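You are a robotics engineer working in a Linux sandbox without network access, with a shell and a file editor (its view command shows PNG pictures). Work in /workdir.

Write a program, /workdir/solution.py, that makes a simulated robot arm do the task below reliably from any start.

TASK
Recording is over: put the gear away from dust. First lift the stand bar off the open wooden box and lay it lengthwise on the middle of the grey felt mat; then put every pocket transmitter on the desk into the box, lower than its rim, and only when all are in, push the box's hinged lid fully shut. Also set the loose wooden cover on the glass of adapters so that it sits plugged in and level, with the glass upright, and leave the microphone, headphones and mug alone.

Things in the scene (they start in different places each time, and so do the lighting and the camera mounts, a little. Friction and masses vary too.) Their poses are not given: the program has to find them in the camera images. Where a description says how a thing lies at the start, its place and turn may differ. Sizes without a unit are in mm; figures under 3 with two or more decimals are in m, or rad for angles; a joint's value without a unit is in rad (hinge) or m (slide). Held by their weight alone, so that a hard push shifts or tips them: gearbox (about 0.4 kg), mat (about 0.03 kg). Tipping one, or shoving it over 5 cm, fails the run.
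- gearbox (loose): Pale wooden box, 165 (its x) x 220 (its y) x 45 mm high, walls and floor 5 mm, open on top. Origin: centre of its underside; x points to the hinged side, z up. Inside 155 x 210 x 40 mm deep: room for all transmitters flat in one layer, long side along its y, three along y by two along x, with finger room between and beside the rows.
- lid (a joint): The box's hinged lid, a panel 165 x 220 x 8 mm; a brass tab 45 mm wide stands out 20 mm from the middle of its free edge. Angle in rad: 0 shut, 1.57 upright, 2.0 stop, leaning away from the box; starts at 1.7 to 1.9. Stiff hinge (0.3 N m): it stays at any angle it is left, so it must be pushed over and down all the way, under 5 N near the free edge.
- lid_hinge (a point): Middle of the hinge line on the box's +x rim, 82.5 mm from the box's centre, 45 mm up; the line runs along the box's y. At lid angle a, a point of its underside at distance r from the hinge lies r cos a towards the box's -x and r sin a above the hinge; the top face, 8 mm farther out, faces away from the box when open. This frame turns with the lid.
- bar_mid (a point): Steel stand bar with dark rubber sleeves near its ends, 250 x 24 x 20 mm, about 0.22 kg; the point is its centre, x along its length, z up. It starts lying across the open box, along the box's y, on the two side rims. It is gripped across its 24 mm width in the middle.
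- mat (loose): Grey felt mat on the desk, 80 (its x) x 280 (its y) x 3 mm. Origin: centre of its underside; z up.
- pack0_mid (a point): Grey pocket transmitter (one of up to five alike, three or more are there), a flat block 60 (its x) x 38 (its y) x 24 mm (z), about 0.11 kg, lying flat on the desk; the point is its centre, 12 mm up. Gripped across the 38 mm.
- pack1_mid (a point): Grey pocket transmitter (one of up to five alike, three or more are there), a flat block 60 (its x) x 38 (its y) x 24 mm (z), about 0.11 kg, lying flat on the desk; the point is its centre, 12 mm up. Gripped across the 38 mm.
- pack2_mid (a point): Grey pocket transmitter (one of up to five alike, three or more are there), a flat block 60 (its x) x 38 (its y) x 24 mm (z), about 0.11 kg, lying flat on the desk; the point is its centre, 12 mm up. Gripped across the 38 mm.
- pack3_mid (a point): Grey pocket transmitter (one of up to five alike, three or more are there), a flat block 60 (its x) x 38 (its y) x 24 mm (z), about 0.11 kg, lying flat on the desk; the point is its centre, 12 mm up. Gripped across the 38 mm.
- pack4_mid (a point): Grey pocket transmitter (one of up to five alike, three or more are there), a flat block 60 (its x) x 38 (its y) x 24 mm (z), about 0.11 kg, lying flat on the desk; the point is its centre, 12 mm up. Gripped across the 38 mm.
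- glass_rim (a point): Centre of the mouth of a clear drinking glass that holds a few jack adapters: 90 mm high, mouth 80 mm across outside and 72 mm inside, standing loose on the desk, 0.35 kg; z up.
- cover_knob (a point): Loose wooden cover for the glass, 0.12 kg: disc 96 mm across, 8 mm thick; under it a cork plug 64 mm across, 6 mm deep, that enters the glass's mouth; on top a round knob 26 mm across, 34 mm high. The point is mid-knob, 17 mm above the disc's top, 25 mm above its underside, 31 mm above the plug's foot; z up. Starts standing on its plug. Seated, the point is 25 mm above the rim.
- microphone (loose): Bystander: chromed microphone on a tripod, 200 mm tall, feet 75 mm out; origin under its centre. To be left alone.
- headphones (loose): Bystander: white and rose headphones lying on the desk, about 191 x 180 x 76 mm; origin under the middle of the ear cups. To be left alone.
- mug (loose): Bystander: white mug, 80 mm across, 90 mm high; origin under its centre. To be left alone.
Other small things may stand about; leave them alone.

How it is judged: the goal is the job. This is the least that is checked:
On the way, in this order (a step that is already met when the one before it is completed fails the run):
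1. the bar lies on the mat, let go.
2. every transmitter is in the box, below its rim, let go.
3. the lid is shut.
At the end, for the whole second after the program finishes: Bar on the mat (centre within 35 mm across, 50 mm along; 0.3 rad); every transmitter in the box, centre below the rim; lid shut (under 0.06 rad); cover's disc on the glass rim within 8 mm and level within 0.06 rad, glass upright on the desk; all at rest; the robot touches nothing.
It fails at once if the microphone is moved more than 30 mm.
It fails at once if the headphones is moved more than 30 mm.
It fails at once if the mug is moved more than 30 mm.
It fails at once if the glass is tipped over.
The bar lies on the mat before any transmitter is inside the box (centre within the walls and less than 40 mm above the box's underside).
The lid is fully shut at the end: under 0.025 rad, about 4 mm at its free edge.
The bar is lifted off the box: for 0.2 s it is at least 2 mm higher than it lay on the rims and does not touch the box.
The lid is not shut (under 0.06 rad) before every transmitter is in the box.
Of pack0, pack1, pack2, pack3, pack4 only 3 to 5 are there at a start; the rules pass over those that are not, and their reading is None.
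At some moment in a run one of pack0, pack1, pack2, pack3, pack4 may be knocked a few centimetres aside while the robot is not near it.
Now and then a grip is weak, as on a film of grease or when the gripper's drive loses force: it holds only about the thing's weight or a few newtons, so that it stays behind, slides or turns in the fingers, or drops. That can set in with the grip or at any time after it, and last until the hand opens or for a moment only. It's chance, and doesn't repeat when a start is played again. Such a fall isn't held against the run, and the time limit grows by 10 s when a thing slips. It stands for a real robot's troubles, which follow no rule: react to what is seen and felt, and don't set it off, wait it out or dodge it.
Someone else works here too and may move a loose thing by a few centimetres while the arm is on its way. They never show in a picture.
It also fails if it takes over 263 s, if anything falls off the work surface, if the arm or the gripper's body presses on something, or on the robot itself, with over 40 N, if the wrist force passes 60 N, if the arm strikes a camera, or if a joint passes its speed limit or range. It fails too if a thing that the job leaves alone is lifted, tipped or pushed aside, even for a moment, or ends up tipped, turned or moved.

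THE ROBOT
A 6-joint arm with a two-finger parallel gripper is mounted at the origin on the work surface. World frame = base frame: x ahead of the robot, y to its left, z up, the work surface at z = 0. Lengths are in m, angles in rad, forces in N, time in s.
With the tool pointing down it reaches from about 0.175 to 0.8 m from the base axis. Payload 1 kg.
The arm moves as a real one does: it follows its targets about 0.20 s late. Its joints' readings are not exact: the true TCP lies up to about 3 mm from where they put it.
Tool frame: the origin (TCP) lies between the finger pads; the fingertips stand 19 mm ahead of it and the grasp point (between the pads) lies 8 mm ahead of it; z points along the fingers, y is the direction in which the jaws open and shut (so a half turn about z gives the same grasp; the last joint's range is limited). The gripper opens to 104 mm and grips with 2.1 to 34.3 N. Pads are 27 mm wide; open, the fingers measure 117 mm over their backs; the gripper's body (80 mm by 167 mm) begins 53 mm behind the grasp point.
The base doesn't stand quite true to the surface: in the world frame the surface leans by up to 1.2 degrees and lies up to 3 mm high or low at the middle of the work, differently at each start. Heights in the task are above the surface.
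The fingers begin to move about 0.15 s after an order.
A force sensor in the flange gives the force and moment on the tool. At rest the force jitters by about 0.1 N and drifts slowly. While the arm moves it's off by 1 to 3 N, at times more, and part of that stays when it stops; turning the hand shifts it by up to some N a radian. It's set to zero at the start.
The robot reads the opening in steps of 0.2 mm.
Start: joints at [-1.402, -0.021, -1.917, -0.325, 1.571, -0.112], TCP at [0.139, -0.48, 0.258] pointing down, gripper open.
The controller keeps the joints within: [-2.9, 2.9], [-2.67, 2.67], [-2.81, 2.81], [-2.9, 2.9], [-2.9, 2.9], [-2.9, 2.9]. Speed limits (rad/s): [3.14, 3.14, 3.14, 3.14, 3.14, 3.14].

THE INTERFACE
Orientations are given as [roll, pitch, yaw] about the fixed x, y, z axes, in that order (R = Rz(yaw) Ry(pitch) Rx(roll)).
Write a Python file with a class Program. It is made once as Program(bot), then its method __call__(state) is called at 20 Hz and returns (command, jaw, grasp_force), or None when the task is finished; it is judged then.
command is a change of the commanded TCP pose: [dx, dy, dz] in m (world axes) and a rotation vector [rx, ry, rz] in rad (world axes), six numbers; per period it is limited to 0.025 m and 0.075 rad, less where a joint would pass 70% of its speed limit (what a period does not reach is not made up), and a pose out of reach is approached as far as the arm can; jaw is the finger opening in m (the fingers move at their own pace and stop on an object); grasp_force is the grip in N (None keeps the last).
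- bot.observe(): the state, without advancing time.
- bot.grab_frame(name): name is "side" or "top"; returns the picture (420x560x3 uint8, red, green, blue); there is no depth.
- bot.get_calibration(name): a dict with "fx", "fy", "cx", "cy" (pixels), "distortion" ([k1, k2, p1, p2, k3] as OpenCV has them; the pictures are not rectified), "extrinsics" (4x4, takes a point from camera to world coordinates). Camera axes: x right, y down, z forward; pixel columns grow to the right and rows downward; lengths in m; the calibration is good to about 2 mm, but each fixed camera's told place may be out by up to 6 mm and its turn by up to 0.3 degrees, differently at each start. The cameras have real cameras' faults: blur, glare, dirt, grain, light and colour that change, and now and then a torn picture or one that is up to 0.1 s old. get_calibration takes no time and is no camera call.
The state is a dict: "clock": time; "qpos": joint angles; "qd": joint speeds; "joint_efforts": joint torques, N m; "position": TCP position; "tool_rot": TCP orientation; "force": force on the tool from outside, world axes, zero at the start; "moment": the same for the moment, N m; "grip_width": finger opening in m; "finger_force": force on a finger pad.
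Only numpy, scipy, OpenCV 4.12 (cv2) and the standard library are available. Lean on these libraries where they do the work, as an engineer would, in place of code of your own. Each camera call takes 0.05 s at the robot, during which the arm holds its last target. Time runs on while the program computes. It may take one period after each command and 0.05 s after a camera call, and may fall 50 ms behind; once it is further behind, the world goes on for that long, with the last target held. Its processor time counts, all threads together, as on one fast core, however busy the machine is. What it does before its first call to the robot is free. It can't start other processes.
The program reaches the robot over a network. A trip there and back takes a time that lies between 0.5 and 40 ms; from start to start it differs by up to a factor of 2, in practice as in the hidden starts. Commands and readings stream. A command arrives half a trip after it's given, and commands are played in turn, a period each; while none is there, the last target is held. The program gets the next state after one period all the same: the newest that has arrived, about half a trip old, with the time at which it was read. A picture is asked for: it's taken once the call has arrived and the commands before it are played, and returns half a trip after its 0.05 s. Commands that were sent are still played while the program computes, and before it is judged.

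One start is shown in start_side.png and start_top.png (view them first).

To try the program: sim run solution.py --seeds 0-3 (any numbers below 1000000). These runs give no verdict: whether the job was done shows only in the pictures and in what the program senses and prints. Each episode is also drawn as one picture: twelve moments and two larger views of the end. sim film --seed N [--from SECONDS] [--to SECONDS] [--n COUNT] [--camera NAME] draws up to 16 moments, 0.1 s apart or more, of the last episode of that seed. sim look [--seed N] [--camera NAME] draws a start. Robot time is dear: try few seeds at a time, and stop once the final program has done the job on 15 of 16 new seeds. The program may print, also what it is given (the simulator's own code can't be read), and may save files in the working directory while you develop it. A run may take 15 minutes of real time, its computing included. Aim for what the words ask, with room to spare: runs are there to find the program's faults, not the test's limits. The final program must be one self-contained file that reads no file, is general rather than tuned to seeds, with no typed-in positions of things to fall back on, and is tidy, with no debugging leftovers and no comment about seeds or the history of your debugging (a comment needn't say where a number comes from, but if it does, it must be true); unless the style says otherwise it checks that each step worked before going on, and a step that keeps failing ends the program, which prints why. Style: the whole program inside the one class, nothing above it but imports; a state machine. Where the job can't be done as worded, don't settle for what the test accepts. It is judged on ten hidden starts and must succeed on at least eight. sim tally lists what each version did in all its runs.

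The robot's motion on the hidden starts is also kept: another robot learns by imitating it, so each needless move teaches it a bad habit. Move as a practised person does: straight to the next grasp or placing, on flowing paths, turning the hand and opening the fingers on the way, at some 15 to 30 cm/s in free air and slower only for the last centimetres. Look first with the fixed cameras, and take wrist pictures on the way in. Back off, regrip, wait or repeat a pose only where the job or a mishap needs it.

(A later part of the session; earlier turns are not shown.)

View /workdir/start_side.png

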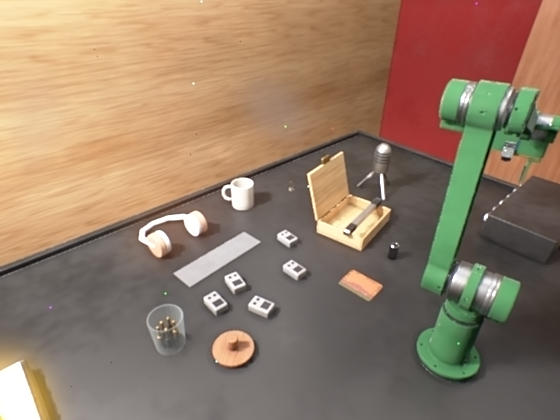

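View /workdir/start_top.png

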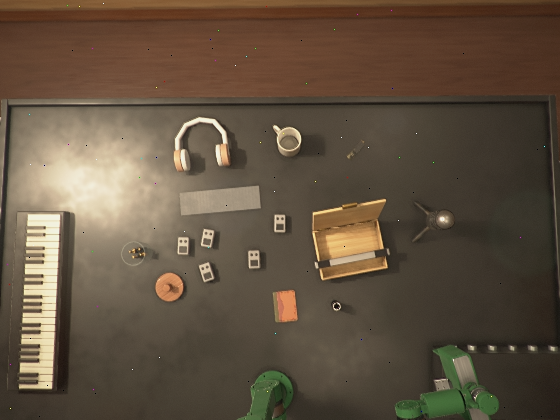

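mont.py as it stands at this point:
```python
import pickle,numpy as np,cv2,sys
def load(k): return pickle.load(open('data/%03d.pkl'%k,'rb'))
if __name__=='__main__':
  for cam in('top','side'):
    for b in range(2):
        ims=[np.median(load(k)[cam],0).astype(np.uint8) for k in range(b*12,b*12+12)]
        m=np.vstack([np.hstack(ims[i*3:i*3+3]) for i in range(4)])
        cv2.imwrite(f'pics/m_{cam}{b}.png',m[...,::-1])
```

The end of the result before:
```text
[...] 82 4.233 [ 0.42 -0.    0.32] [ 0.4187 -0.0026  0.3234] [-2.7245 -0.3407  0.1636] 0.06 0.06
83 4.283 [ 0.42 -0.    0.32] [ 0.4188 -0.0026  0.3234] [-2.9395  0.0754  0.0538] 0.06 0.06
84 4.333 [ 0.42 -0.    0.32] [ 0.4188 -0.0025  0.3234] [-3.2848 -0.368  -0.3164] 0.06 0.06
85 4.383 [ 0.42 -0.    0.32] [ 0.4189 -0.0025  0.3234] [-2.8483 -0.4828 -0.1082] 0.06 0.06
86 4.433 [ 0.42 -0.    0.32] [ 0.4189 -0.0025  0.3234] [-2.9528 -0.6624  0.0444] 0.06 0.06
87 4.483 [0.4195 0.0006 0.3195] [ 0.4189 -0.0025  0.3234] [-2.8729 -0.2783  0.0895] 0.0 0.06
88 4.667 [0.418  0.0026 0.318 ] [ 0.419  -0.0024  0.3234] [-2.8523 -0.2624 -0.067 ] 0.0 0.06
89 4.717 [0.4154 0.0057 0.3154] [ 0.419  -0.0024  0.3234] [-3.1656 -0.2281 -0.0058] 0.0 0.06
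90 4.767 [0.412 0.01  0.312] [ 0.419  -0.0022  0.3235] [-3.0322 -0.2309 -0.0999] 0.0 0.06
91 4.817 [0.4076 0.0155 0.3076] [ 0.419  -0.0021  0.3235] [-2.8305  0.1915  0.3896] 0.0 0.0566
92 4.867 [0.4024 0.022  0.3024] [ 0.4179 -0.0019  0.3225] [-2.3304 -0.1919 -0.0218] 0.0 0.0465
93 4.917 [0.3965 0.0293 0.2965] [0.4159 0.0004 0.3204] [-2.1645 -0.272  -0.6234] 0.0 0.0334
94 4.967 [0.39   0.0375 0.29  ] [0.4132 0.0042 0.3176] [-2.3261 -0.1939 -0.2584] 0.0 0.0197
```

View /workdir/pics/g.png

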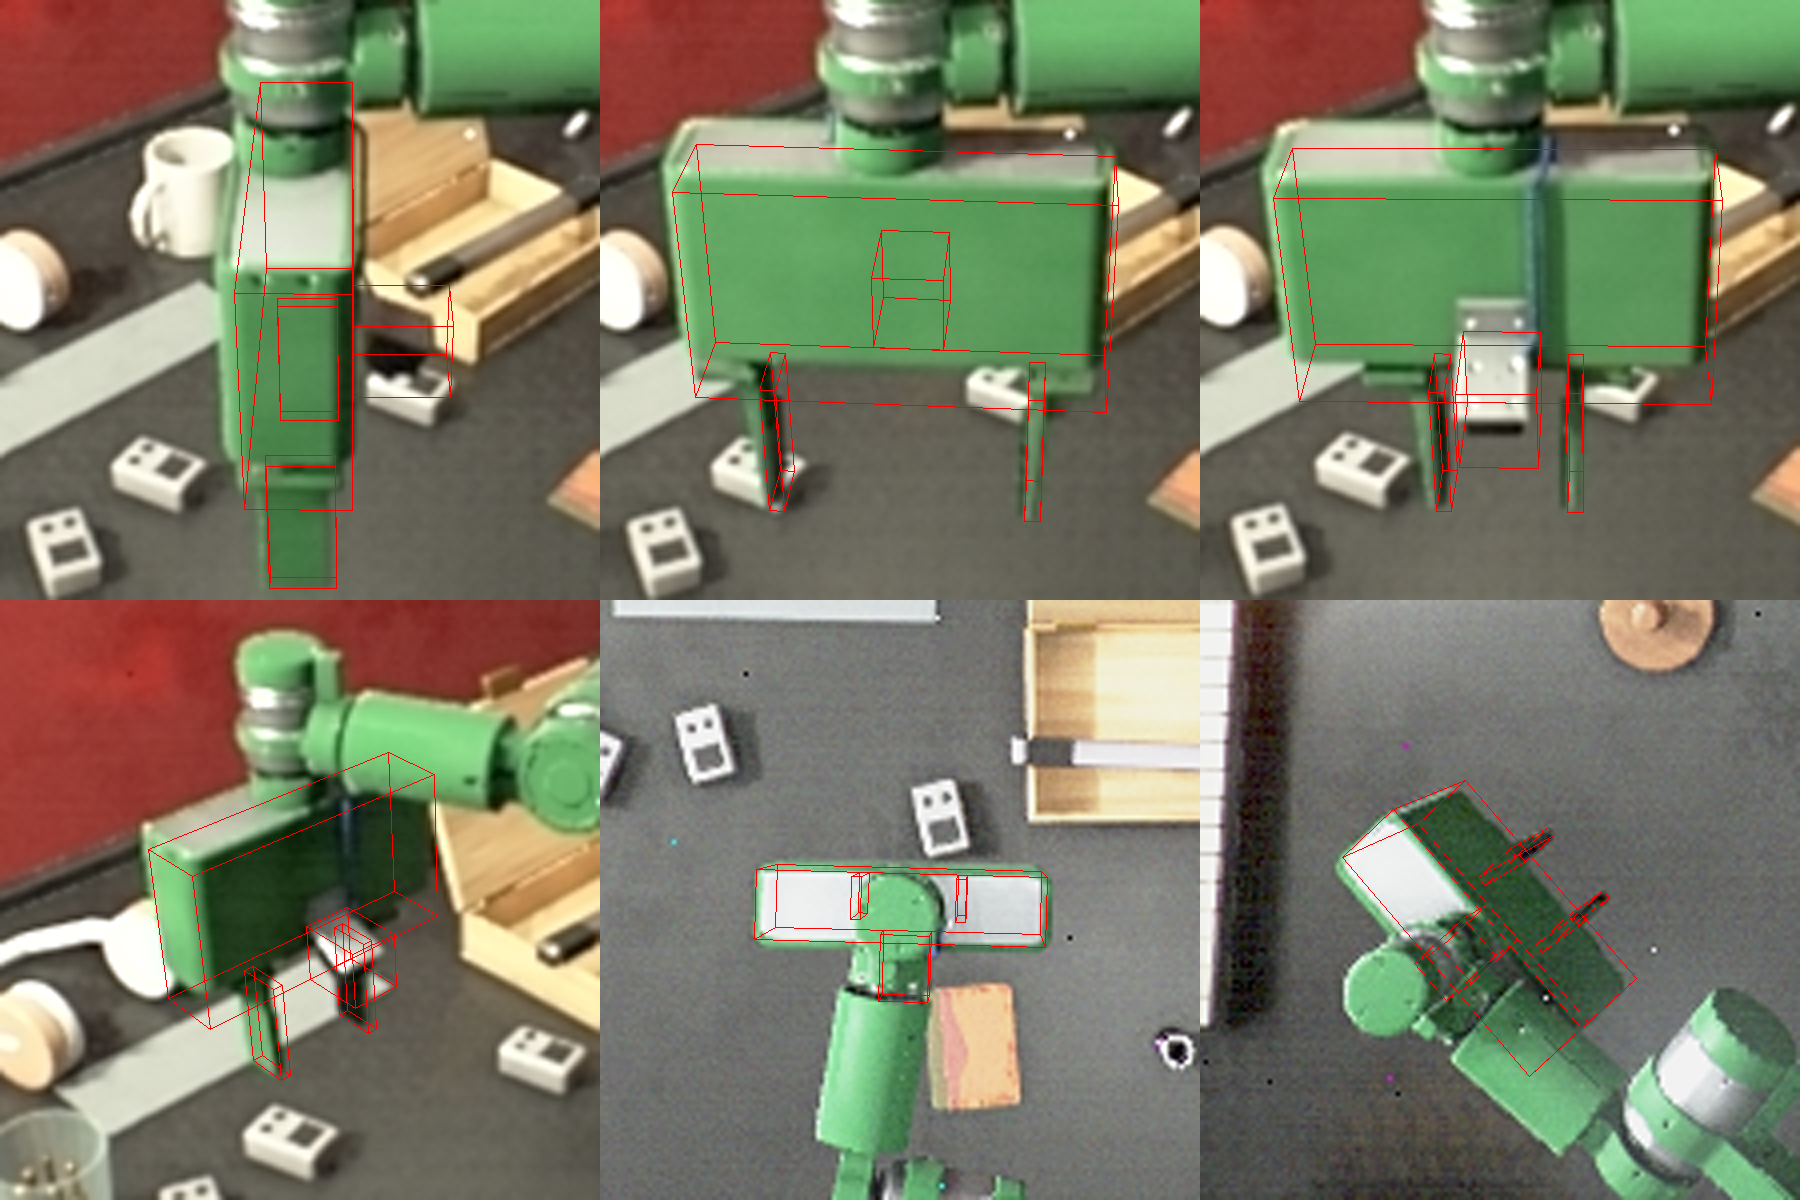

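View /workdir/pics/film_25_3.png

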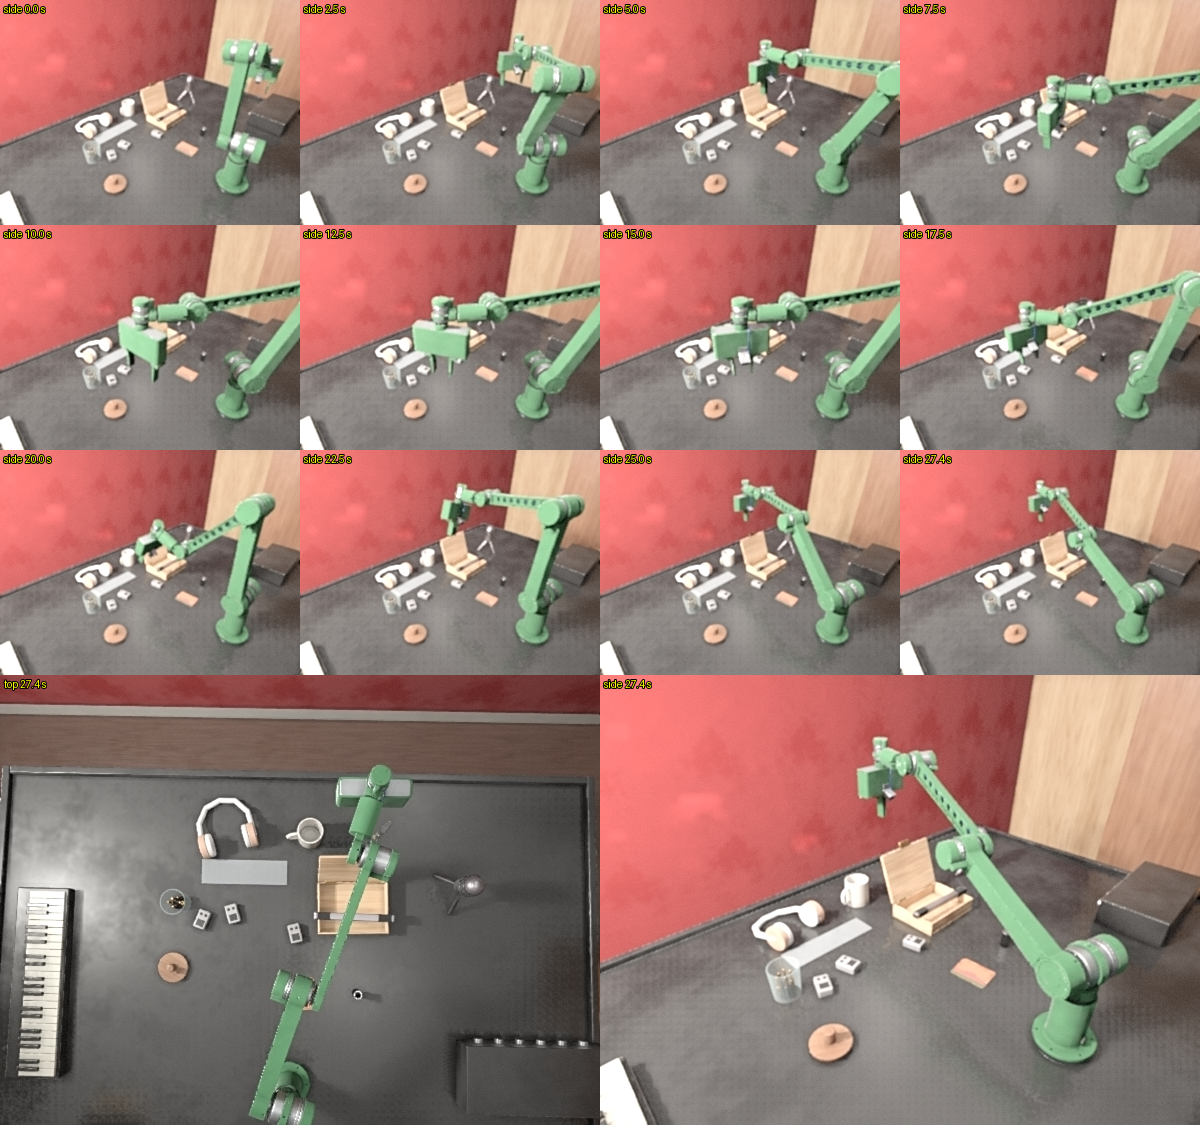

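```bash
cd /workdir; mkdir -p parts; cat > parts/a_head.py <<'E'
import copy
import itertools
from types import SimpleNamespace

import cv2
import numpy as np
from scipy.interpolate import BSpline
from scipy.spatial.transform import Rotation


class Program:
    """Bar onto the mat, transmitters into the box, lid shut, cover onto the glass.

    A state machine (see `run`); each state is a generator that yields one command a period
    and returns the next state.  Things are found by fitting edge models to both cameras'
    pictures.  The same fits, and fits of the hand itself, correct the cameras' poses and give
    the desk's lean.  All planning is done in the desk's frame, where the surface is z = 0.
    """

    PERIOD = 0.05

    # Things (m).
    SIZE = {"box": (0.165, 0.220, 0.045), "bar": (0.250, 0.024, 0.020), "mat": (0.080, 0.280, 0.003),
            "pack": (0.060, 0.038, 0.024), "glass": (0.080, 0.080, 0.090), "cover": (0.096, 0.096, 0.014),
            "mug": (0.080, 0.080, 0.090)}
    WALL, LID_THICKNESS, PLUG_DEPTH, KNOB_WIDTH, KNOB_TOP = 0.005, 0.008, 0.006, 0.026, 0.048

    # Robot (m).  Hand parts are (low corner, high corner) in the tool frame.
    SHOULDER, UPPER_ARM, FOREARM, SIDEWAYS, WRIST, TOOL = 0.208, 0.3523, 0.3626, 0.0556, 0.1604, 0.1868
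    PALM = ((-0.021, -0.0835, -0.148), (0.021, 0.0835, -0.052))
    HAND_CAMERA = ((-0.060, -0.018, -0.095), (-0.021, 0.018, -0.045))
    TIP, PAD, FINGER = 0.019, 0.0135, 0.0065

    # Colour mixes (red, green, blue) in which the things stand out.
    CHANNELS = {"grey": (0.3, 0.4, 0.3), "white": (-0.1, 0.4, 0.7), "wood": (1.0, 0.3, -0.8),
                "warm": (1.0, 0.0, -1.0), "green": (-0.6, 1.0, -0.4)}
    WORK_CENTRE, WORK_HALF = np.array([0.5, 0.0, 0.0]), (0.33, 0.62)   # the searched part of the arm's reach
E
cat > parts/c_vision.py <<'E'

    # ------------------------------------------------------------------ geometry

    @staticmethod
    def about_z(angle):
        c, s = np.cos(angle), np.sin(angle)
        return np.array([[c, -s, 0.0], [s, c, 0.0], [0.0, 0.0, 1.0]])

    @staticmethod
    def turn(rotvec):
        return cv2.Rodrigues(np.asarray(rotvec, float))[0]

    @staticmethod
    def wrap(angle, period=2 * np.pi):
        return (angle + period / 2) % period - period / 2

    @staticmethod
    def corners(low, high):
        return np.array(list(itertools.product(*zip(low, high))))

    @staticmethod
    def rectangle(x, y, length, width, z):
        return np.array([[x + i * length / 2, y + j * width / 2, z] for i, j in ((1, 1), (-1, 1), (-1, -1), (1, -1))])

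    @staticmethod
    def circle(radius, z, x=0.0, y=0.0, count=40):
        a = np.arange(count) * 2 * np.pi / count
        return np.c_[x + radius * np.cos(a), y + radius * np.sin(a), np.full(count, z)]

    def new_thing(self, kind, x=0.0, y=0.0, yaw=0.0, z=0.0):
        """`pos` is the middle of the underside; `marks` are its edges as last seen by each camera."""
        return SimpleNamespace(kind=kind, size=self.SIZE.get(kind), pos=np.array([x, y, z]), yaw=yaw, pitch=0.0,
                               lid=1.8, face_up=True, score=0.0, marks={})

    def axes(self, thing):
        return self.about_z(thing.yaw) @ self.turn([0, thing.pitch, 0])

    def from_thing(self, thing, points):
        return np.asarray(points) @ self.axes(thing).T + thing.pos

    def into_thing(self, thing, points):
        return (np.asarray(points) - thing.pos) @ self.axes(thing)

    def to_world(self, points):
        return (points - self.WORK_CENTRE) @ self.desk_axes.T + self.desk_centre

    def to_desk(self, points):
        return (points - self.desk_centre) @ self.desk_axes + self.WORK_CENTRE

    def lid_frame(self, angle):
        """Hinge point and axes (out to the free edge, along the hinge, out of the top face) in the box's frame."""
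        c, s = np.cos(angle), np.sin(angle)
        length, _, height = self.SIZE["box"]
        return np.array([length / 2, 0, height]), np.array([[-c, 0, s], [0, 1, 0], [s, 0, c]])

    # ------------------------------------------------------------------ cameras

    def start_cameras(self):
        """The calibration vector: shift and turn of each camera, then the desk's height and lean."""
        self.cameras = {}
        for index, name in enumerate(("top", "side")):
            told = self.bot.get_calibration(name)
            self.cameras[name] = SimpleNamespace(
                name=name, column=6 * index, told=np.array(told["extrinsics"], float),
                matrix=np.array([[told["fx"], 0, told["cx"]], [0, told["fy"], told["cy"]], [0, 0, 1.0]]),
                distortion=np.array(told["distortion"], float))
        spread = np.array(([0.003] * 3 + [0.0025] * 3) * 2 + [0.0025, 0.012, 0.012])
        self.information = np.diag(spread ** -2.0)
        self.set_calibration(np.zeros(15))

    def set_calibration(self, values):
        self.calibration = values
        for cam in self.cameras.values():
            own = values[cam.column:cam.column + 6]
            cam.eye = cam.told[:3, 3] + own[:3]
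            cam.axes = self.turn(own[3:]) @ cam.told[:3, :3]
            cam.rvec, cam.tvec = cv2.Rodrigues(cam.axes.T)[0], -cam.axes.T @ cam.eye
        self.desk_centre = self.WORK_CENTRE + [0, 0, values[12]]
        self.desk_axes = self.turn([values[13], values[14], 0])

    @staticmethod
    def project(cam, points):
        """Pixels of world points, and their derivatives by the points."""
        pixels, jacobian = cv2.projectPoints(np.ascontiguousarray(points), cam.rvec, cam.tvec,
                                             cam.matrix, cam.distortion)
        return pixels[:, 0], jacobian[:, 3:6].reshape(-1, 2, 3) @ cam.axes.T

    def look(self, names=("top", "side"), frames=1):
        views = []
        for name in names:
            picture = sum(self.bot.grab_frame(name).astype(np.float32) for _ in range(frames)) / frames
            views.append(self.new_view(self.cameras[name], picture, self.bot.observe()))
        return views

    def new_view(self, cam, picture, state):
        """A picture with a mask of what the robot leaves free, and of what only the arm leaves free."""
        tcp, tool = state["position"], Rotation.from_euler("xyz", state["tool_rot"]).as_matrix()
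        past_arm = np.ones(picture.shape[:2], np.uint8)
        for a, b, radius in self.arm_links(state["qpos"], tcp, tool):
            ends = np.array([a, b])
            depth = max(((ends - cam.eye) @ cam.axes[:, 2]).mean(), 0.2)
            pixels = np.clip(self.project(cam, ends)[0], -2000, 2000).astype(int)
            cv2.line(past_arm, pixels[0], pixels[1], 0, int(2 * radius * cam.matrix[0, 0] / depth))
        free = past_arm.copy()
        for low, high in self.hand_parts(state["grip_width"]):
            pixels = self.project(cam, self.corners(np.subtract(low, 0.005), np.add(high, 0.005)) @ tool.T + tcp)[0]
            cv2.fillConvexPoly(free, cv2.convexHull(np.round(pixels).astype(np.int32)), 0)
        return SimpleNamespace(cam=cam, picture=picture, free=free, past_arm=past_arm, tcp=tcp, tool=tool, channels={})

    def channel(self, view, name):
        """A colour mix of the picture, in units of the slope that its grain makes."""
        if name not in view.channels:
            image = cv2.transform(view.picture, np.array([self.CHANNELS[name]], np.float32))
            image = cv2.GaussianBlur(image, (0, 0), 0.7 if name in ("grey", "white") else 0.9)
            grain = np.median(np.abs(image[2::4, ::4] - image[:-2:4, ::4])) / 2
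            view.channels[name] = image / np.float32(grain + 0.4)
        return view.channels[name]

    def hand_parts(self, opening):
        inner, outer = opening / 2, opening / 2 + self.FINGER
        return [self.PALM, self.HAND_CAMERA,
                ((-self.PAD, inner, -0.052), (self.PAD, outer, self.TIP)),
                ((-self.PAD, -outer, -0.052), (self.PAD, -inner, self.TIP))]

    def arm_links(self, joints, tcp, tool):
        """The arm as (end, end, radius) rods in the world."""
        out, left, up = self.about_z(joints[0]).T
        upper, fore = joints[1], joints[1] - joints[2]
        shoulder = self.SHOULDER * up + self.SIDEWAYS * left
        elbow = shoulder + self.UPPER_ARM * (np.sin(upper) * out + np.cos(upper) * up)
        wrist = elbow + self.FOREARM * (np.sin(fore) * out + np.cos(fore) * up)
        head = tcp - self.TOOL * tool[:, 2]
        return [(np.zeros(3), self.SHOULDER * up, 0.07), (shoulder, elbow, 0.06), (elbow, wrist, 0.055),
                (wrist, wrist - 0.07 * left, 0.045), (wrist, head, 0.038),
                (head + 0.025 * tool[:, 2], head - 0.035 * tool[:, 2], 0.036)]

    # ------------------------------------------------------------------ edge models

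    @staticmethod
    def from_eye(points, eye, z):
        """Where the rays from the eye through the points meet the level z."""
        return eye[:2] + (points[:, :2] - eye[:2]) * ((eye[2] - z) / (eye[2] - points[:, 2:]))

    def silhouette(self, points, eye):
        return points[cv2.convexHull(self.from_eye(points, eye, 0).astype(np.float32), returnPoints=False)[:, 0]]

    @staticmethod
    def along(loop, spacing):
        """Points on a closed polygon, clear of its corners, and the directions of its sides there."""
        sides = np.roll(loop, -1, 0) - loop
        lengths = np.linalg.norm(sides, axis=1)
        counts = np.maximum(1, (lengths / spacing).astype(int))
        side = np.repeat(np.arange(len(loop)), counts)
        share = (np.arange(len(side)) - (np.cumsum(counts) - counts)[side] + 1) / (counts[side] + 1)
        return loop[side] + sides[side] * share[:, None], (sides / lengths[:, None])[side]

    def edges(self, thing, cam):
        """(channel, points, directions, on the lid) in the thing's frame; the brighter side is on the left."""
        eye = self.into_thing(thing, self.to_desk(cam.eye))
        length, width, height = thing.size
        block = self.corners((-length / 2, -width / 2, 0), (length / 2, width / 2, height))
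        top = self.rectangle(0, 0, length, width, height)
        spacing = 0.006
        if thing.kind == "box":
            return self.box_edges(thing, block, eye)
        if thing.kind == "mat":
            loops, spacing = [("white", top)], 0.01
        elif thing.kind == "pack":
            loops = [("white", top)]
            if thing.face_up:
                loops.append(("white", self.rectangle(-0.011, 0, 0.022, 0.025, height)[::-1]))
                loops += [("white", self.circle(0.0045, height, 0.015, y, 4)[::-1]) for y in (-0.009, 0.009)]
        elif thing.kind == "bar":
            loops = [("warm", self.silhouette(block, eye)[::-1]), ("white", self.rectangle(0, 0, 0.154, width, height))]
            loops += [("grey", self.rectangle(x, 0, 0.036, width, height)[::-1]) for x in (-0.095, 0.095)]
            spacing = 0.008
        elif thing.kind == "cover":
            disc = np.r_[self.circle(width / 2, self.PLUG_DEPTH), self.circle(width / 2, height)]
            loops = [("warm", self.silhouette(disc, eye))]
        elif thing.kind == "glass":
            loops = [("grey", self.circle(0.0415, height)), ("grey", self.circle(0.0345, height)[::-1])]
        else:
            body = np.r_[self.circle(width / 2, 0), self.circle(width / 2, height)]
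            loops = [("white", self.silhouette(body, eye))]
        return [(name, *self.along(loop, spacing), False) for name, loop in loops]

    def box_edges(self, box, block, eye):
        """The outline of box and lid together."""
        hinge, lid_axes = self.lid_frame(box.lid)
        length, width, _ = box.size
        lid = hinge + self.corners((0, -width / 2, 0), (length, width / 2, self.LID_THICKNESS)) @ lid_axes
        loops, parts = [self.silhouette(block, eye), self.silhouette(lid, eye)], []
        for on_lid in (False, True):
            points, directions = self.along(loops[on_lid], 0.01)
            other = self.from_eye(loops[not on_lid], eye, 0).astype(np.float32)
            outside = [cv2.pointPolygonTest(other, p, True) < -0.004 for p in self.from_eye(points, eye, 0)]
            if any(outside):
                parts.append(("wood", points[outside], directions[outside], on_lid))
        return parts

    # ------------------------------------------------------------------ searching and fitting

    def overhead(self, view, image, origin, shape, cell, z):
        """The picture redrawn on the level z: columns along the desk's x, rows along its y."""
        cam = view.cam
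        plane = cam.axes.T @ np.c_[self.desk_axes[:, :2] * cell, self.to_world(np.r_[origin, z]) - cam.eye]
        maps = cv2.initUndistortRectifyMap(cam.matrix, cam.distortion, np.linalg.inv(plane), np.eye(3),
                                           tuple(shape), cv2.CV_32FC1)
        return cv2.remap(image, *maps, cv2.INTER_LINEAR)

    def match(self, thing, views, half, yaws, cell=0.003):
        """Share of the thing's edges that the views confirm, for each yaw and each place within `half` of it."""
        steps = np.ceil(np.broadcast_to(half, 2) / cell).astype(int)
        level = thing.pos[2] + thing.size[2]
        trial, total, weight = copy.copy(thing), 0.0, 0.0
        for view in views:
            eye = self.to_desk(view.cam.eye)
            models = []
            for trial.yaw in yaws:
                axes, model = self.axes(trial), {}
                for name, points, directions, _ in self.edges(trial, view.cam):
                    points = points @ axes.T + trial.pos
                    spots = self.from_eye(points, eye, level)
                    ahead = self.from_eye(points + 0.001 * directions @ axes.T, eye, level) - spots
                    inward = ahead[:, ::-1] * [-1, 1] / np.linalg.norm(ahead, axis=1)[:, None]
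                    model.setdefault(name, []).append(np.c_[np.round((spots - thing.pos[:2]) / cell), inward])
                models.append({name: np.concatenate(rows) for name, rows in model.items()})
            spots = np.concatenate([rows[:, :2] for model in models for rows in model.values()]).astype(int)
            low, extent = spots.min(0), np.ptp(spots, axis=0) + 1
            grid = (thing.pos[:2] + (low - steps) * cell, extent + 2 * steps, cell, level)
            free = cv2.erode(self.overhead(view, view.free, *grid), None).astype(np.float32)
            slopes = {}
            for name in models[0]:
                image = self.overhead(view, self.channel(view, name), *grid)
                gx, gy = cv2.Sobel(image, -1, 1, 0, scale=0.125), cv2.Sobel(image, -1, 0, 1, scale=0.125)
                gain = free / np.sqrt(gx * gx + gy * gy + 9)
                slopes[name] = cv2.merge([gx * gain, gy * gain])
            scores = np.zeros((len(yaws), 2 * steps[1] + 1, 2 * steps[0] + 1), np.float32)
            for score, model in zip(scores, models):
                count = sum(map(len, model.values()))
                for name, rows in model.items():
                    kernel = np.zeros((extent[1], extent[0], 2), np.float32)
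                    np.add.at(kernel, tuple((rows[:, :2].astype(int) - low).T[::-1]), rows[:, 2:] / count)
                    score += cv2.matchTemplate(slopes[name], kernel, cv2.TM_CCORR)
            kernel = np.zeros((extent[1], extent[0]), np.float32)
            np.add.at(kernel, tuple((spots - low).T[::-1]), 1 / len(spots))
            total, weight = total + scores, weight + cv2.matchTemplate(free, kernel, cv2.TM_CCORR)
        return total / np.maximum(weight, 0.7)

    def candidates(self, thing, views, half, yaws, cell=0.003, count=1):
        """The best separate places of `match`, as copies of the thing."""
        scores = self.match(thing, views, half, yaws, cell)
        best, found = scores.max(0), []
        for _ in range(count):
            _, score, _, (column, row) = cv2.minMaxLoc(best)
            other = copy.copy(thing)
            other.pos = thing.pos + cell * np.array([column - best.shape[1] // 2, row - best.shape[0] // 2, 0])
            other.yaw, other.score, other.marks = yaws[scores[:, row, column].argmax()], score, {}
            found.append(other)
            cv2.circle(best, (column, row), int(0.035 / cell), -1.0, -1)
        return found

    def measure(self, view, free, name, points, directions, reach):
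        """Nearest bright-to-dark step across each edge point: its normal, place along the normal and weight."""
        pixels, jacobian = self.project(view.cam, points)
        ahead = np.einsum("nij,nj->ni", jacobian, directions)
        ahead /= np.linalg.norm(ahead, axis=1)[:, None]
        normals = ahead[:, ::-1] * [-1, 1]
        offsets = np.arange(-reach - 1, reach + 1.1, 0.5)
        line = pixels[:, None] + offsets[:, None] * normals[:, None]
        image = self.channel(view, name)
        profile = sum(cv2.remap(image, (line + k * ahead[:, None]).astype(np.float32), None, cv2.INTER_CUBIC)
                      for k in (-0.7, 0.7)) / 2
        slope, offsets = profile[:, :-2] - profile[:, 2:], offsets[1:-1]
        peaks = (slope[:, 1:-1] >= slope[:, :-2]) & (slope[:, 1:-1] > slope[:, 2:])
        best = (peaks * slope[:, 1:-1] / (1 + (offsets[1:-1] / reach) ** 2)).argmax(1) + 1
        rows = np.arange(len(points))
        before, peak, after = (slope[rows, best + k] for k in (-1, 0, 1))
        shift = offsets[best] + np.clip(0.25 * (after - before) / np.maximum(2 * peak - before - after, 1e-6), -0.3, 0.3)
        visible = cv2.remap(free, line.astype(np.float32), None, cv2.INTER_NEAREST).min(1) > 0
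        weight = visible * peaks[rows, best - 1] * np.clip((peak - 1) / 4, 0, 1)
        return normals, (pixels * normals).sum(1) + shift, weight, visible

    def mark(self, thing, view, reach):
        parts = []
        hinge = self.lid_frame(0)[0]
        for name, points, directions, on_lid in self.edges(thing, view.cam):
            found = self.measure(view, view.free, name, self.to_world(self.from_thing(thing, points)),
                                 directions @ (self.desk_axes @ self.axes(thing)).T, reach)
            parts.append((points, np.cross([0, 1, 0], points - hinge) * on_lid, *found))
        points, swing, normals, places, weights, visible = map(np.concatenate, zip(*parts))
        return SimpleNamespace(points=points, swing=swing, lid=thing.lid, normals=normals, places=places,
                               weights=weights, visible=visible.mean())

    def adjust(self, thing, learn=False):
        """Robust least squares of a thing's pose, together with the calibration, on its marks.

        Unknowns: calibration (15), x, y, yaw, lid angle, z, and per camera a small common shift
        and widening of the edges.  With `learn` the calibration's change is kept."""
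        is_hand = thing.kind == "hand"
        own_spread = [0.001, 0.001, 1e-5, 1e-5, 0.001] if is_hand else [0.05, 0.05, 0.5, 0.5, 1e-5]
        prior = np.diag(np.r_[np.zeros(15), np.r_[own_spread, [0.25, 0.25, 0.5] * 2] ** -2.0])
        prior[:15, :15] = self.information
        rows, errors, weights = [], [], []
        for name, marks in thing.marks.items():
            cam = self.cameras[name]
            local = marks.points + marks.swing * (thing.lid - marks.lid)
            points = local if is_hand else self.to_world(self.from_thing(thing, local))
            pixels, jacobian = self.project(cam, points)
            pull = np.einsum("ni,nij->nj", marks.normals, jacobian)
            block = np.zeros((len(points), 26))
            block[:, cam.column:cam.column + 6] = -np.c_[pull, np.cross(points - cam.eye, pull)]
            block[:, [15, 16, 19]] = pull
            if not is_hand:
                block[:, 12:15] = np.c_[pull[:, 2], np.cross(points - self.desk_centre, pull)[:, :2]]
                block[:, 17] = np.cross(points - self.to_world(thing.pos), pull)[:, 2]
                block[:, 18] = (marks.swing @ self.axes(thing).T * pull).sum(1)
            block[:, 20 + cam.column // 2:23 + cam.column // 2] = np.c_[marks.normals, np.ones(len(points))]
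            rows.append(block)
            errors.append(marks.places - (pixels * marks.normals).sum(1))
            weights.append(marks.weights)
        if not rows:
            return
        rows, errors, weights = map(np.concatenate, (rows, errors, weights))
        left = errors
        for scale in (5.0, 1.5, 0.7, 0.5, 0.5):
            weighted = rows.T * (weights / (1 + (left / scale) ** 2) ** 2 / 0.7 ** 2)
            normal = weighted @ rows + prior
            step = np.linalg.solve(normal, weighted @ errors)
            left = errors - rows @ step
        agree = np.split(weights * (np.abs(left) < 0.8), np.cumsum([len(m.weights) for m in thing.marks.values()])[:-1])
        for marks, good in zip(thing.marks.values(), agree):
            marks.support = good.mean()
        if not is_hand:
            thing.pos = thing.pos + [step[15], step[16], 0]
            thing.yaw, thing.lid = thing.yaw + step[17], thing.lid + step[18]
        if learn:
            self.information = normal[:15, :15] - normal[:15, 15:] @ np.linalg.solve(normal[15:, 15:], normal[15:, :15])
            self.set_calibration(self.calibration + step[:15])

    def fit(self, thing, views, learn=False):
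        """Snap a roughly placed thing to its edges in each view, then join the views."""
        marks = {}
        for view in views:
            single = copy.copy(thing)
            for reach in (2.5, 1.5):
                single.marks = {view.cam.name: self.mark(single, view, reach)}
                self.adjust(single)
            seen = single.marks[view.cam.name]
            if seen.support > 0.2 and seen.support > 0.3 * seen.visible:
                marks.update(single.marks)
        thing.marks = marks
        self.adjust(thing, learn and len(marks) > 1)
        return bool(marks)

    def sight_hand(self, views):
        """Correct the calibration from the outline of the resting hand."""
        hand = self.new_thing("hand")
        for view in views:
            palm = self.corners(*self.PALM) @ view.tool.T + view.tcp
            points, directions = self.along(self.silhouette(palm, view.cam.eye), 0.006)
            normals, places, weights, _ = self.measure(view, view.past_arm, "green", points, directions, 4.0)
            if weights.mean() > 0.25:
                hand.marks[view.cam.name] = SimpleNamespace(points=points, swing=0 * points, lid=hand.lid,
                                                            normals=normals, places=places, weights=weights)
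        self.adjust(hand, learn=True)
        return hand

    def find_lid(self, box, views, angles):
        """Take the lid angle whose outline the views confirm best."""
        def support(angle):
            box.lid = angle
            marks = [self.mark(box, view, 1.0) for view in views]
            return sum(m.weights.sum() for m in marks) / max(sum(m.visible * len(m.weights) for m in marks), 1)
        box.lid = max(angles, key=support)

    def search(self, kind, views, yaws=(0.0,), cell=0.004, count=1):
        return self.candidates(self.new_thing(kind, *self.WORK_CENTRE[:2]), views, self.WORK_HALF, yaws, cell, count)
E
cat > off.py <<'E'
import pickle,numpy as np,cv2,sys,time,copy,glob
cv2.setNumThreads(1)
np.set_printoptions(precision=3,suppress=True,linewidth=190)
src=''.join(open(f).read() for f in sorted(glob.glob('parts/*.py')))
open('solution.py','w').write(src)
from solution import Program
def load(k): return pickle.load(open('data/%03d.pkl'%k,'rb'))
class Bot:
    def __init__(s,d): s.d=d; s.i=0
    def get_calibration(s,n): return s.d['cal'][n]
    def grab_frame(s,n): s.i+=1; return s.d[n][s.i%5]
    def observe(s): return s.d['st']
def mk(d):
    P=Program.__new__(Program); P.bot=Bot(d); P.start_cameras(); return P
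def draw(P,view,things,f=3):
    im=cv2.resize(view.picture.astype(np.uint8),None,fx=f,fy=f,interpolation=cv2.INTER_CUBIC)
    for t in things:
        for _,pts,_,_ in P.edges(t,view.cam):
            for u in P.project(view.cam,P.to_world(P.from_thing(t,pts)))[0]:
                cv2.circle(im,tuple(np.round((u+.5)*f-.5).astype(int)),1,(255,0,0) if view.cam.name in t.marks else (0,0,255),-1)
    return im
E
cat > t1.py <<'E'
from off import *
out=[];crops=[];bars=[]
for k in range(24):
    P=mk(load(k)); V=P.look(frames=2); top,side=V; t0=time.process_time()
    def both(t,yaws):
        m={}
        for v in V:
            o=P.candidates(t,[v],0.025,t.yaw+np.array(yaws))[0]; P.fit(o,[v]); m.update(o.marks)
        t.marks=m; P.adjust(t,True)
    mats=P.search('mat',[top],np.arange(-1.57,1.57,.1),.006,2); mat=mats[0]; both(mat,[-.05,0,.05])
    bx=P.search('box',[top],np.arange(-.8,.81,.1),.006,2); box=bx[0]
    box=P.candidates(box,[top],.02,box.yaw+np.array([-.06,-.03,0,.03,.06]))[0]
    P.find_lid(box,[top],np.arange(1.6,2.01,.04)); P.fit(box,[top]); both(box,[0])
    b=P.new_thing('bar',*box.pos[:2],z=.045); bs=P.candidates(b,V,.08,box.yaw+np.pi/2+np.arange(-.3,.31,.05),count=2); bar=bs[0]; P.fit(bar,V)
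    t1=time.process_time()
    pk=P.search('pack',V,np.arange(24)*np.pi/12,count=7)
    t2=time.process_time()
    cv=P.search('cover',V,count=2); gl=P.search('glass',V,cell=.003,count=3); mug=P.search('mug',V,count=2)
    pks=[p for p in pk if p.score>.45]
    for t in pks+[cv[0],gl[0]]: P.fit(t,V,True)
    t3=time.process_time()
    sc=lambda l:np.array([t.score for t in l]).round(2)
    print(k,'mat',sc(mats),'box',sc(bx),'bar',sc(bs),'pk',sc(pk),'cv',sc(cv),'gl',sc(gl),'mug',sc(mug),np.array([t1-t0,t2-t1,t3-t2]))
    print('    box',box.pos[:2],round(box.yaw,2),round(box.lid,2),'bar',P.into_thing(box,bar.pos)[:2],round(bar.yaw-box.yaw-1.571,2),'mat',mat.pos[:2],'gl',gl[0].pos[:2],'desk',P.calibration[12:]*1000,'sup',[[round(float(m.support),1) for m in t.marks.values()] for t in (mat,box,bar,cv[0],gl[0])])
    T=[mat,box,bar,cv[0],gl[0],mug[0]]+pks
    out.append(np.hstack([draw(P,top,T)[330:1000,300:1320],draw(P,side,T)[430:1100,330:1230]]))
    for p in pks:
        im=P.overhead(top,top.picture,p.pos[:2]-.06,(121,121),.001,.024); crops.append(cv2.warpAffine(im,cv2.getRotationMatrix2D((60,60),np.degrees(p.yaw),1),(121,121)))
    im=P.overhead(top,top.picture,bar.pos[:2]-.15,(301,301),.001,.065); bars.append(cv2.warpAffine(im,cv2.getRotationMatrix2D((150,150),np.degrees(bar.yaw),1),(301,301)))
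for i in range(8): cv2.imwrite(f'pics/o{i}.png',np.vstack(out[i*3:i*3+3])[...,::-1])
a=np.mean(crops,0);b=np.mean(bars,0)
cv2.imwrite('pics/avg.png',np.hstack([cv2.resize(a,(605,605)),cv2.resize(b,(605,605))])[...,::-1])
g=a.mean(2);print(g[60,20:101].astype(int));print(g[20:101,49].astype(int));print(g[20:101,75].astype(int));print(g[69,20:101].astype(int));print(b.mean(2)[150,15:90].astype(int),b.mean(2)[150,::-1][15:90].astype(int))
E
OMP_NUM_THREADS=1 OPENBLAS_NUM_THREADS=1 python3 t1.py
```

```text
0 mat [0.98 0.75] box [0.79 0.6 ] bar [0.81 0.5 ] pk [0.89 0.86 0.8  0.71 0.4  0.4  0.39] cv [1.   0.84] gl [0.86 0.46 0.35] mug [0.85 0.6 ] [0.863 0.56  0.262]
    box [ 0.578 -0.181] -0.2 1.76 bar [0.005 0.006] 0.03 mat [0.625 0.241] gl [0.548 0.425] desk [-0.782  9.77   5.345] sup [[1.0, 1.0], [0.9, 0.9], [0.8, 0.5], [1.0, 0.9], [1.0, 0.8]]
1 mat [0.99 0.73] box [0.76 0.64] bar [0.73 0.45] pk [0.87 0.85 0.81 0.43 0.39 0.39 0.38] cv [0.99 0.84] gl [0.69 0.55 0.35] mug [0.79 0.57] [0.831 0.554 0.226]
    box [ 0.5   -0.104] 0.18 1.86 bar [-0.022 -0.001] -0.02 mat [0.678 0.205] gl [0.555 0.293] desk [-0.308  1.561 16.847] sup [[1.0, 1.0], [0.7, 0.9], [0.9, 0.5], [1.0, 0.9], [0.9, 0.7]]
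2 mat [0.98 0.71] box [0.77 0.56] bar [0.66 0.42] pk [0.82 0.76 0.74 0.72 0.44 0.39 0.38] cv [0.99 0.78] gl [0.73 0.35 0.22] mug [0.64 0.51] [0.913 0.562 0.252]
    box [ 0.564 -0.235] -0.16 1.7 bar [-0.006  0.   ] -0.06 mat [0.721 0.062] gl [0.47  0.358] desk [-0.411 12.856 -5.087] sup [[1.0, 1.0], [0.9, 0.9], [0.6, 0.6], [1.0, 1.0], [1.0, 0.9]]
3 mat [0.97 0.7 ] box [0.82 0.53] bar [0.62 0.4 ] pk [0.8  0.76 0.71 0.46 0.45 0.38 0.37] cv [0.99 0.75] gl [0.73 0.48 0.3 ] mug [0.91 0.6 ] [0.824 0.525 0.276]
    box [ 0.556 -0.192] 0.03 1.89 bar [-0.029  0.001] -0.05 mat [0.682 0.139] gl [0.559 0.367] desk [ -0.398  -0.81  -13.29 ] sup [[1.0, 0.9], [0.9, 0.9], [0.5, 0.6], [1.0, 0.9], [1.0, 0.9]]
4 mat [0.98 0.73] box [0.75 0.52] bar [0.72 0.42] pk [0.91 0.85 0.8  0.79 0.51 0.47 0.45] cv [0.99 0.85] gl [0.83 0.48 0.36] mug [0.85 0.57] [0.842 0.547 0.322]
    box [ 0.589 -0.208] -0.17 1.76 bar [-0.006 -0.002] -0.05 mat [0.679 0.157] gl [0.489 0.472] desk [-0.539 -4.721  9.995] sup [[1.0, 1.0], [0.9, 0.9], [0.7, 0.6], [1.0, 1.0], [1.0, 0.9]]
5 mat [0.99 0.72] box [0.65 0.61] bar [0.56 0.37] pk [0.87 0.76 0.71 0.43 0.36 0.35 0.35] cv [0.95 0.65] gl [0.83 0.42 0.3 ] mug [0.78 0.58] [0.856 0.589 0.227]
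    box [ 0.488 -0.162] -0.09 1.85 bar [-0.033 -0.002] -0.06 mat [0.652 0.251] gl [0.522 0.497] desk [ 0.2   12.217 -2.133] sup [[1.0, 1.0], [0.9, 0.9], [0.7, 0.4], [1.0, 0.8], [1.0, 0.9]]
6 mat [0.94 0.71] box [0.61 0.56] bar [0.62 0.36] pk [0.87 0.87 0.86 0.8  0.78 0.45 0.44] cv [0.97 0.72] gl [0.68 0.27 0.26] mug [0.62 0.51] [0.89  0.622 0.361]
    box [ 0.539 -0.278] -0.05 1.84 bar [0.016 0.001] -0.03 mat [0.704 0.103] gl [0.583 0.349] desk [0.74  1.2   8.448] sup [[1.0, 1.0], [0.9, 0.9], [0.7, 0.6], [1.0, 1.0], [0.9, 0.8]]
7 mat [0.99 0.76] box [0.8 0.6] bar [0.67 0.43] pk [0.86 0.77 0.75 0.75 0.44 0.41 0.4 ] cv [0.99 0.78] gl [0.81 0.44 0.31] mug [0.85 0.55] [0.877 0.602 0.238]
    box [ 0.609 -0.19 ] -0.11 1.71 bar [-0.019  0.007] 0.04 mat [0.676 0.117] gl [0.488 0.509] desk [ 0.31  13.516 -9.077] sup [[1.0, 1.0], [0.9, 0.9], [0.7, 0.4], [1.0, 0.9], [1.0, 0.9]]
8 mat [0.99 0.69] box [0.66 0.58] bar [0.73 0.47] pk [0.94 0.83 0.76 0.43 0.43 0.4  0.39] cv [0.99 0.84] gl [0.82 0.49 0.37] mug [0.79 0.61] [0.935 0.628 0.241]
    box [ 0.427 -0.289] 0.11 1.77 bar [ 0.01  -0.002] -0.02 mat [0.683 0.049] gl [0.558 0.312] desk [ 0.128 -3.867 10.43 ] sup [[1.0, 1.0], [0.9, 0.9], [0.8, 0.5], [1.0, 1.0], [1.0, 0.9]]
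9 mat [0.95 0.72] box [0.67 0.43] bar [0.75 0.49] pk [0.85 0.83 0.77 0.74 0.4  0.4  0.37] cv [0.88 0.66] gl [0.59 0.32 0.22] mug [0.65 0.45] [0.918 0.515 0.221]
    box [ 0.549 -0.235] 0.11 1.84 bar [0.002 0.004] 0.05 mat [0.688 0.117] gl [0.62  0.333] desk [-2.384 -7.705 10.828] sup [[1.0, 1.0], [0.9, 0.9], [0.8, 0.7], [0.9, 1.0], [0.7, 0.8]]
10 mat [0.99 0.71] box [0.74 0.59] bar [0.63 0.41] pk [0.83 0.83 0.81 0.79 0.43 0.41 0.38] cv [0.98 0.8 ] gl [0.8  0.43 0.3 ] mug [0.92 0.55] [0.913 0.581 0.243]
    box [ 0.566 -0.254] -0.14 1.88 bar [-0.008 -0.005] 0.05 mat [0.666 0.1  ] gl [0.536 0.441] desk [-0.352  7.532  8.393] sup [[1.0, 1.0], [0.9, 0.9], [0.7, 0.6], [1.0, 0.9], [1.0, 0.9]]
11 mat [0.98 0.72] box [0.68 0.54] bar [0.63 0.41] pk [0.82 0.81 0.77 0.42 0.4  0.36 0.36] cv [0.97 0.76] gl [0.74 0.48 0.34] mug [0.85 0.53] [0.948 0.545 0.208]
    box [ 0.376 -0.345] -0.19 1.74 bar [-0.026  0.004] -0.06 mat [0.647 0.012] gl [0.593 0.36 ] desk [ 0.18  -5.993  1.379] sup [[1.0, 1.0], [0.9, 0.8], [0.7, 0.5], [1.0, 1.0], [0.8, 0.9]]
12 mat [0.99 0.75] box [0.72 0.58] bar [0.78 0.45] pk [0.84 0.82 0.81 0.78 0.78 0.47 0.38] cv [0.98 0.72] gl [0.77 0.56 0.29] mug [0.8  0.51] [0.875 0.534 0.307]
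    box [ 0.499 -0.317] -0.13 1.78 bar [-0.017 -0.005] -0.05 mat [0.706 0.051] gl [0.63  0.299] desk [ -0.462 -13.99   -9.037] sup [[1.0, 1.0], [0.9, 0.9], [0.9, 0.6], [1.0, 1.0], [0.9, 0.9]]
13 mat [0.97 0.69] box [0.54 0.49] bar [0.69 0.46] pk [0.89 0.88 0.87 0.86 0.85 0.4  0.4 ] cv [0.98 0.81] gl [0.77 0.56 0.36] mug [0.87 0.42] [0.824 0.548 0.275]
    box [ 0.473 -0.321] -0.09 1.89 bar [-0.031  0.004] -0.07 mat [0.687 0.106] gl [0.536 0.351] desk [ 0.184  3.205 12.203] sup [[1.0, 1.0], [0.9, 0.9], [0.8, 0.7], [1.0, 0.9], [0.9, 1.0]]
14 mat [0.99 0.71] box [0.78 0.62] bar [0.82 0.51] pk [0.82 0.82 0.81 0.81 0.79 0.48 0.44] cv [0.99 0.81] gl [0.78 0.5  0.33] mug [0.77 0.47] [0.949 0.527 0.282]
    box [ 0.566 -0.167] 0.15 1.73 bar [-0.003 -0.   ] 0.03 mat [0.637 0.216] gl [0.499 0.401] desk [-0.475 -7.41  -8.86 ] sup [[1.0, 1.0], [0.9, 0.9], [0.8, 0.7], [1.0, 0.8], [1.0, 0.9]]
15 mat [0.97 0.72] box [0.76 0.54] bar [0.79 0.51] pk [0.93 0.83 0.82 0.48 0.42 0.41 0.38] cv [0.98 0.81] gl [0.76 0.55 0.34] mug [0.77 0.49] [0.87  0.599 0.286]
    box [ 0.441 -0.233] -0.18 1.78 bar [-0.006 -0.004] -0.02 mat [0.651 0.196] gl [0.435 0.31 ] desk [-1.24  11.87  -4.913] sup [[1.0, 1.0], [0.9, 0.9], [0.9, 0.5], [1.0, 1.0], [0.9, 0.9]]
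16 mat [0.98 0.7 ] box [0.59 0.49] bar [0.71 0.51] pk [0.9  0.86 0.84 0.4  0.4  0.37 0.35] cv [0.98 0.76] gl [0.8  0.36 0.29] mug [0.62 0.48] [0.769 0.506 0.244]
    box [ 0.545 -0.35 ] -0.06 1.86 bar [-0.004 -0.006] 0.05 mat [0.666 0.144] gl [0.554 0.413] desk [  1.71  -12.01   -1.528] sup [[1.0, 1.0], [0.9, 0.9], [0.7, 0.6], [1.0, 1.0], [1.0, 0.9]]
17 mat [1.   0.76] box [0.74 0.68] bar [0.62 0.39] pk [0.88 0.88 0.85 0.76 0.45 0.43 0.42] cv [0.99 0.83] gl [0.7  0.44 0.31] mug [0.83 0.48] [0.916 0.578 0.292]
    box [ 0.562 -0.208] -0.05 1.83 bar [-0.024 -0.003] 0.02 mat [0.604 0.075] gl [0.621 0.323] desk [ 1.029 11.696 -6.518] sup [[1.0, 1.0], [0.9, 0.9], [0.8, 0.6], [1.0, 1.0], [1.0, 0.8]]
18 mat [0.98 0.73] box [0.78 0.55] bar [0.66 0.4 ] pk [0.79 0.74 0.73 0.4  0.33 0.32 0.32] cv [0.88 0.53] gl [0.69 0.41 0.28] mug [0.76 0.52] [0.845 0.602 0.257]
    box [ 0.442 -0.175] -0.17 1.84 bar [ 0.013 -0.   ] 0.01 mat [0.703 0.067] gl [0.568 0.303] desk [ -0.6     2.306 -11.138] sup [[1.0, 1.0], [0.9, 0.9], [0.9, 0.6], [1.0, 0.5], [1.0, 0.8]]
19 mat [0.99 0.68] box [0.87 0.63] bar [0.77 0.49] pk [0.85 0.82 0.79 0.77 0.43 0.39 0.39] cv [1.   0.85] gl [0.52 0.52 0.37] mug [0.82 0.57] [0.878 0.472 0.229]
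    box [ 0.611 -0.143] -0.17 1.69 bar [-0.02   0.005] 0.0 mat [0.652 0.208] gl [0.502 0.445] desk [ -0.336   8.437 -10.683] sup [[1.0, 1.0], [0.9, 0.9], [0.6, 0.7], [1.0, 1.0], [0.6, 1.0]]
20 mat [0.99 0.69] box [0.8  0.63] bar [0.7 0.5] pk [0.83 0.82 0.81 0.77 0.45 0.42 0.4 ] cv [0.99 0.81] gl [0.77 0.52 0.31] mug [0.79 0.63] [0.837 0.509 0.227]
    box [ 0.496 -0.199] 0.01 1.82 bar [-0.014 -0.006] 0.06 mat [0.651 0.148] gl [0.526 0.336] desk [  0.139 -15.202 -10.608] sup [[1.0, 1.0], [0.9, 0.9], [0.9, 0.6], [1.0, 1.0], [1.0, 0.9]]
21 mat [0.99 0.7 ] box [0.76 0.53] bar [0.71 0.44] pk [0.9  0.88 0.83 0.83 0.74 0.49 0.48] cv [0.99 0.78] gl [0.47 0.43 0.33] mug [0.84 0.5 ] [0.835 0.544 0.309]
    box [ 0.461 -0.225] -0.16 1.72 bar [-0.002  0.004] -0.06 mat [0.64  0.181] gl [0.462 0.46 ] desk [-0.034 -7.241 15.62 ] sup [[1.0, 1.0], [0.9, 0.9], [0.7, 0.6], [1.0, 0.9], [0.5, 0.9]]
22 mat [0.99 0.7 ] box [0.69 0.51] bar [0.68 0.41] pk [0.86 0.82 0.8  0.43 0.41 0.41 0.4 ] cv [0.99 0.85] gl [0.84 0.46 0.35] mug [0.85 0.56] [0.862 0.549 0.251]
    box [ 0.476 -0.218] 0.06 1.73 bar [-0.028  0.004] 0.05 mat [0.709 0.025] gl [0.533 0.434] desk [-1.648 -4.282 12.805] sup [[1.0, 1.0], [0.7, 0.5], [0.8, 0.6], [1.0, 1.0], [1.0, 1.0]]
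23 mat [0.96 0.72] box [0.67 0.62] bar [0.67 0.44] pk [0.85 0.81 0.81 0.75 0.43 0.43 0.4 ] cv [0.99 0.82] gl [0.48 0.48 0.27] mug [0.82 0.56] [0.878 0.557 0.248]
    box [ 0.517 -0.343] -0.16 1.73 bar [-0.002  0.002] -0.04 mat [0.666 0.149] gl [0.484 0.484] desk [ -0.563 -13.714  -4.307] sup [[1.0, 1.0], [0.9, 0.9], [0.8, 0.8], [1.0, 1.0], [0.5, 0.9]]
[100  99  97  95  93  91  91  94 103 117 137 160 181 198 208 212 207 195 176 155 137 126 118 115 114 114 114 115 114 114 114 113 113 112 113 116 123 135 152 173 194 211 222 227 229 229 228
 228 228 228 228 227 227 226 224 223 223 222 223 224 225 226 227 228 228 228 228 225 219 206 186 161 137 119 108 102 100 100 102 104 106]
[ 98  95  92  89  87  86  84  83  82  80  79  77  75  72  70  70  72  79  92 110 132 155 176 193 202 197 181 160 140 126 118 115 113 113 113 114 114 115 115 115 114 114 114 114 114 114 113
 114 116 124 140 160 182 200 212 217 213 199 177 152 129 114 106 103 103 104 106 108 109 110 110 111 111 112 113 113 114 115 116 117 117]
[100  97  95  92  90  89  88  86  85  83  82  80  78  75  73  72  74  81  94 114 139 166 191 209 218 215 203 183 161 144 134 130 133 142 157 176 195 210 220 225 223 217 204 186 165 147 135
 132 135 145 161 181 201 217 226 229 224 209 183 154 130 113 105 101 100 101 103 104 105 107 108 109 110 110 111 112 113 114 115 116 116]
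[108 107 106 104 102 100  99 101 108 121 140 162 183 199 209 213 208 196 180 161 145 134 128 125 124 124 124 125 125 124 123 123 122 121 123 126 133 144 159 177 195 211 222 227 228 229 228
 226 224 220 213 203 190 173 157 145 139 142 150 162 176 192 207 218 225 228 229 226 220 207 189 166 143 125 113 107 105 105 107 108 110]
[ 76  76  76  76  75  74  73  74  76  81  91 108 129 152 173 188 194 193 185 172 154 132 111  95  85  80  77  76  76  76  76  76  75  75  75  76  76  76  76  76  77  77  77  77  76  76  76
  76  76  76  76  76  75  75  74  75  79  90 113 141 170 191 203 210 212 212 212 212 212 212 212 212 213 213 213] [104 103 102 100 100 102 107 117 132 151 172 191 206 215 220 219 216 210 198 183 161 136 112  94  84  81  80  81  81  81  81  82  82  82  82  82  82  82  81  81  81  81  82  82  82  81  81
  81  81  80  80  79  79  79  80  82  86  96 112 133 156 176 190 201 206 208 210 209 209 209 209 210 210 211 211]
[ WARN:0@49.289] global loadsave.cpp:1063 imwrite_ Unsupported depth image for selected encoder is fallbacked to CV_8U.
```

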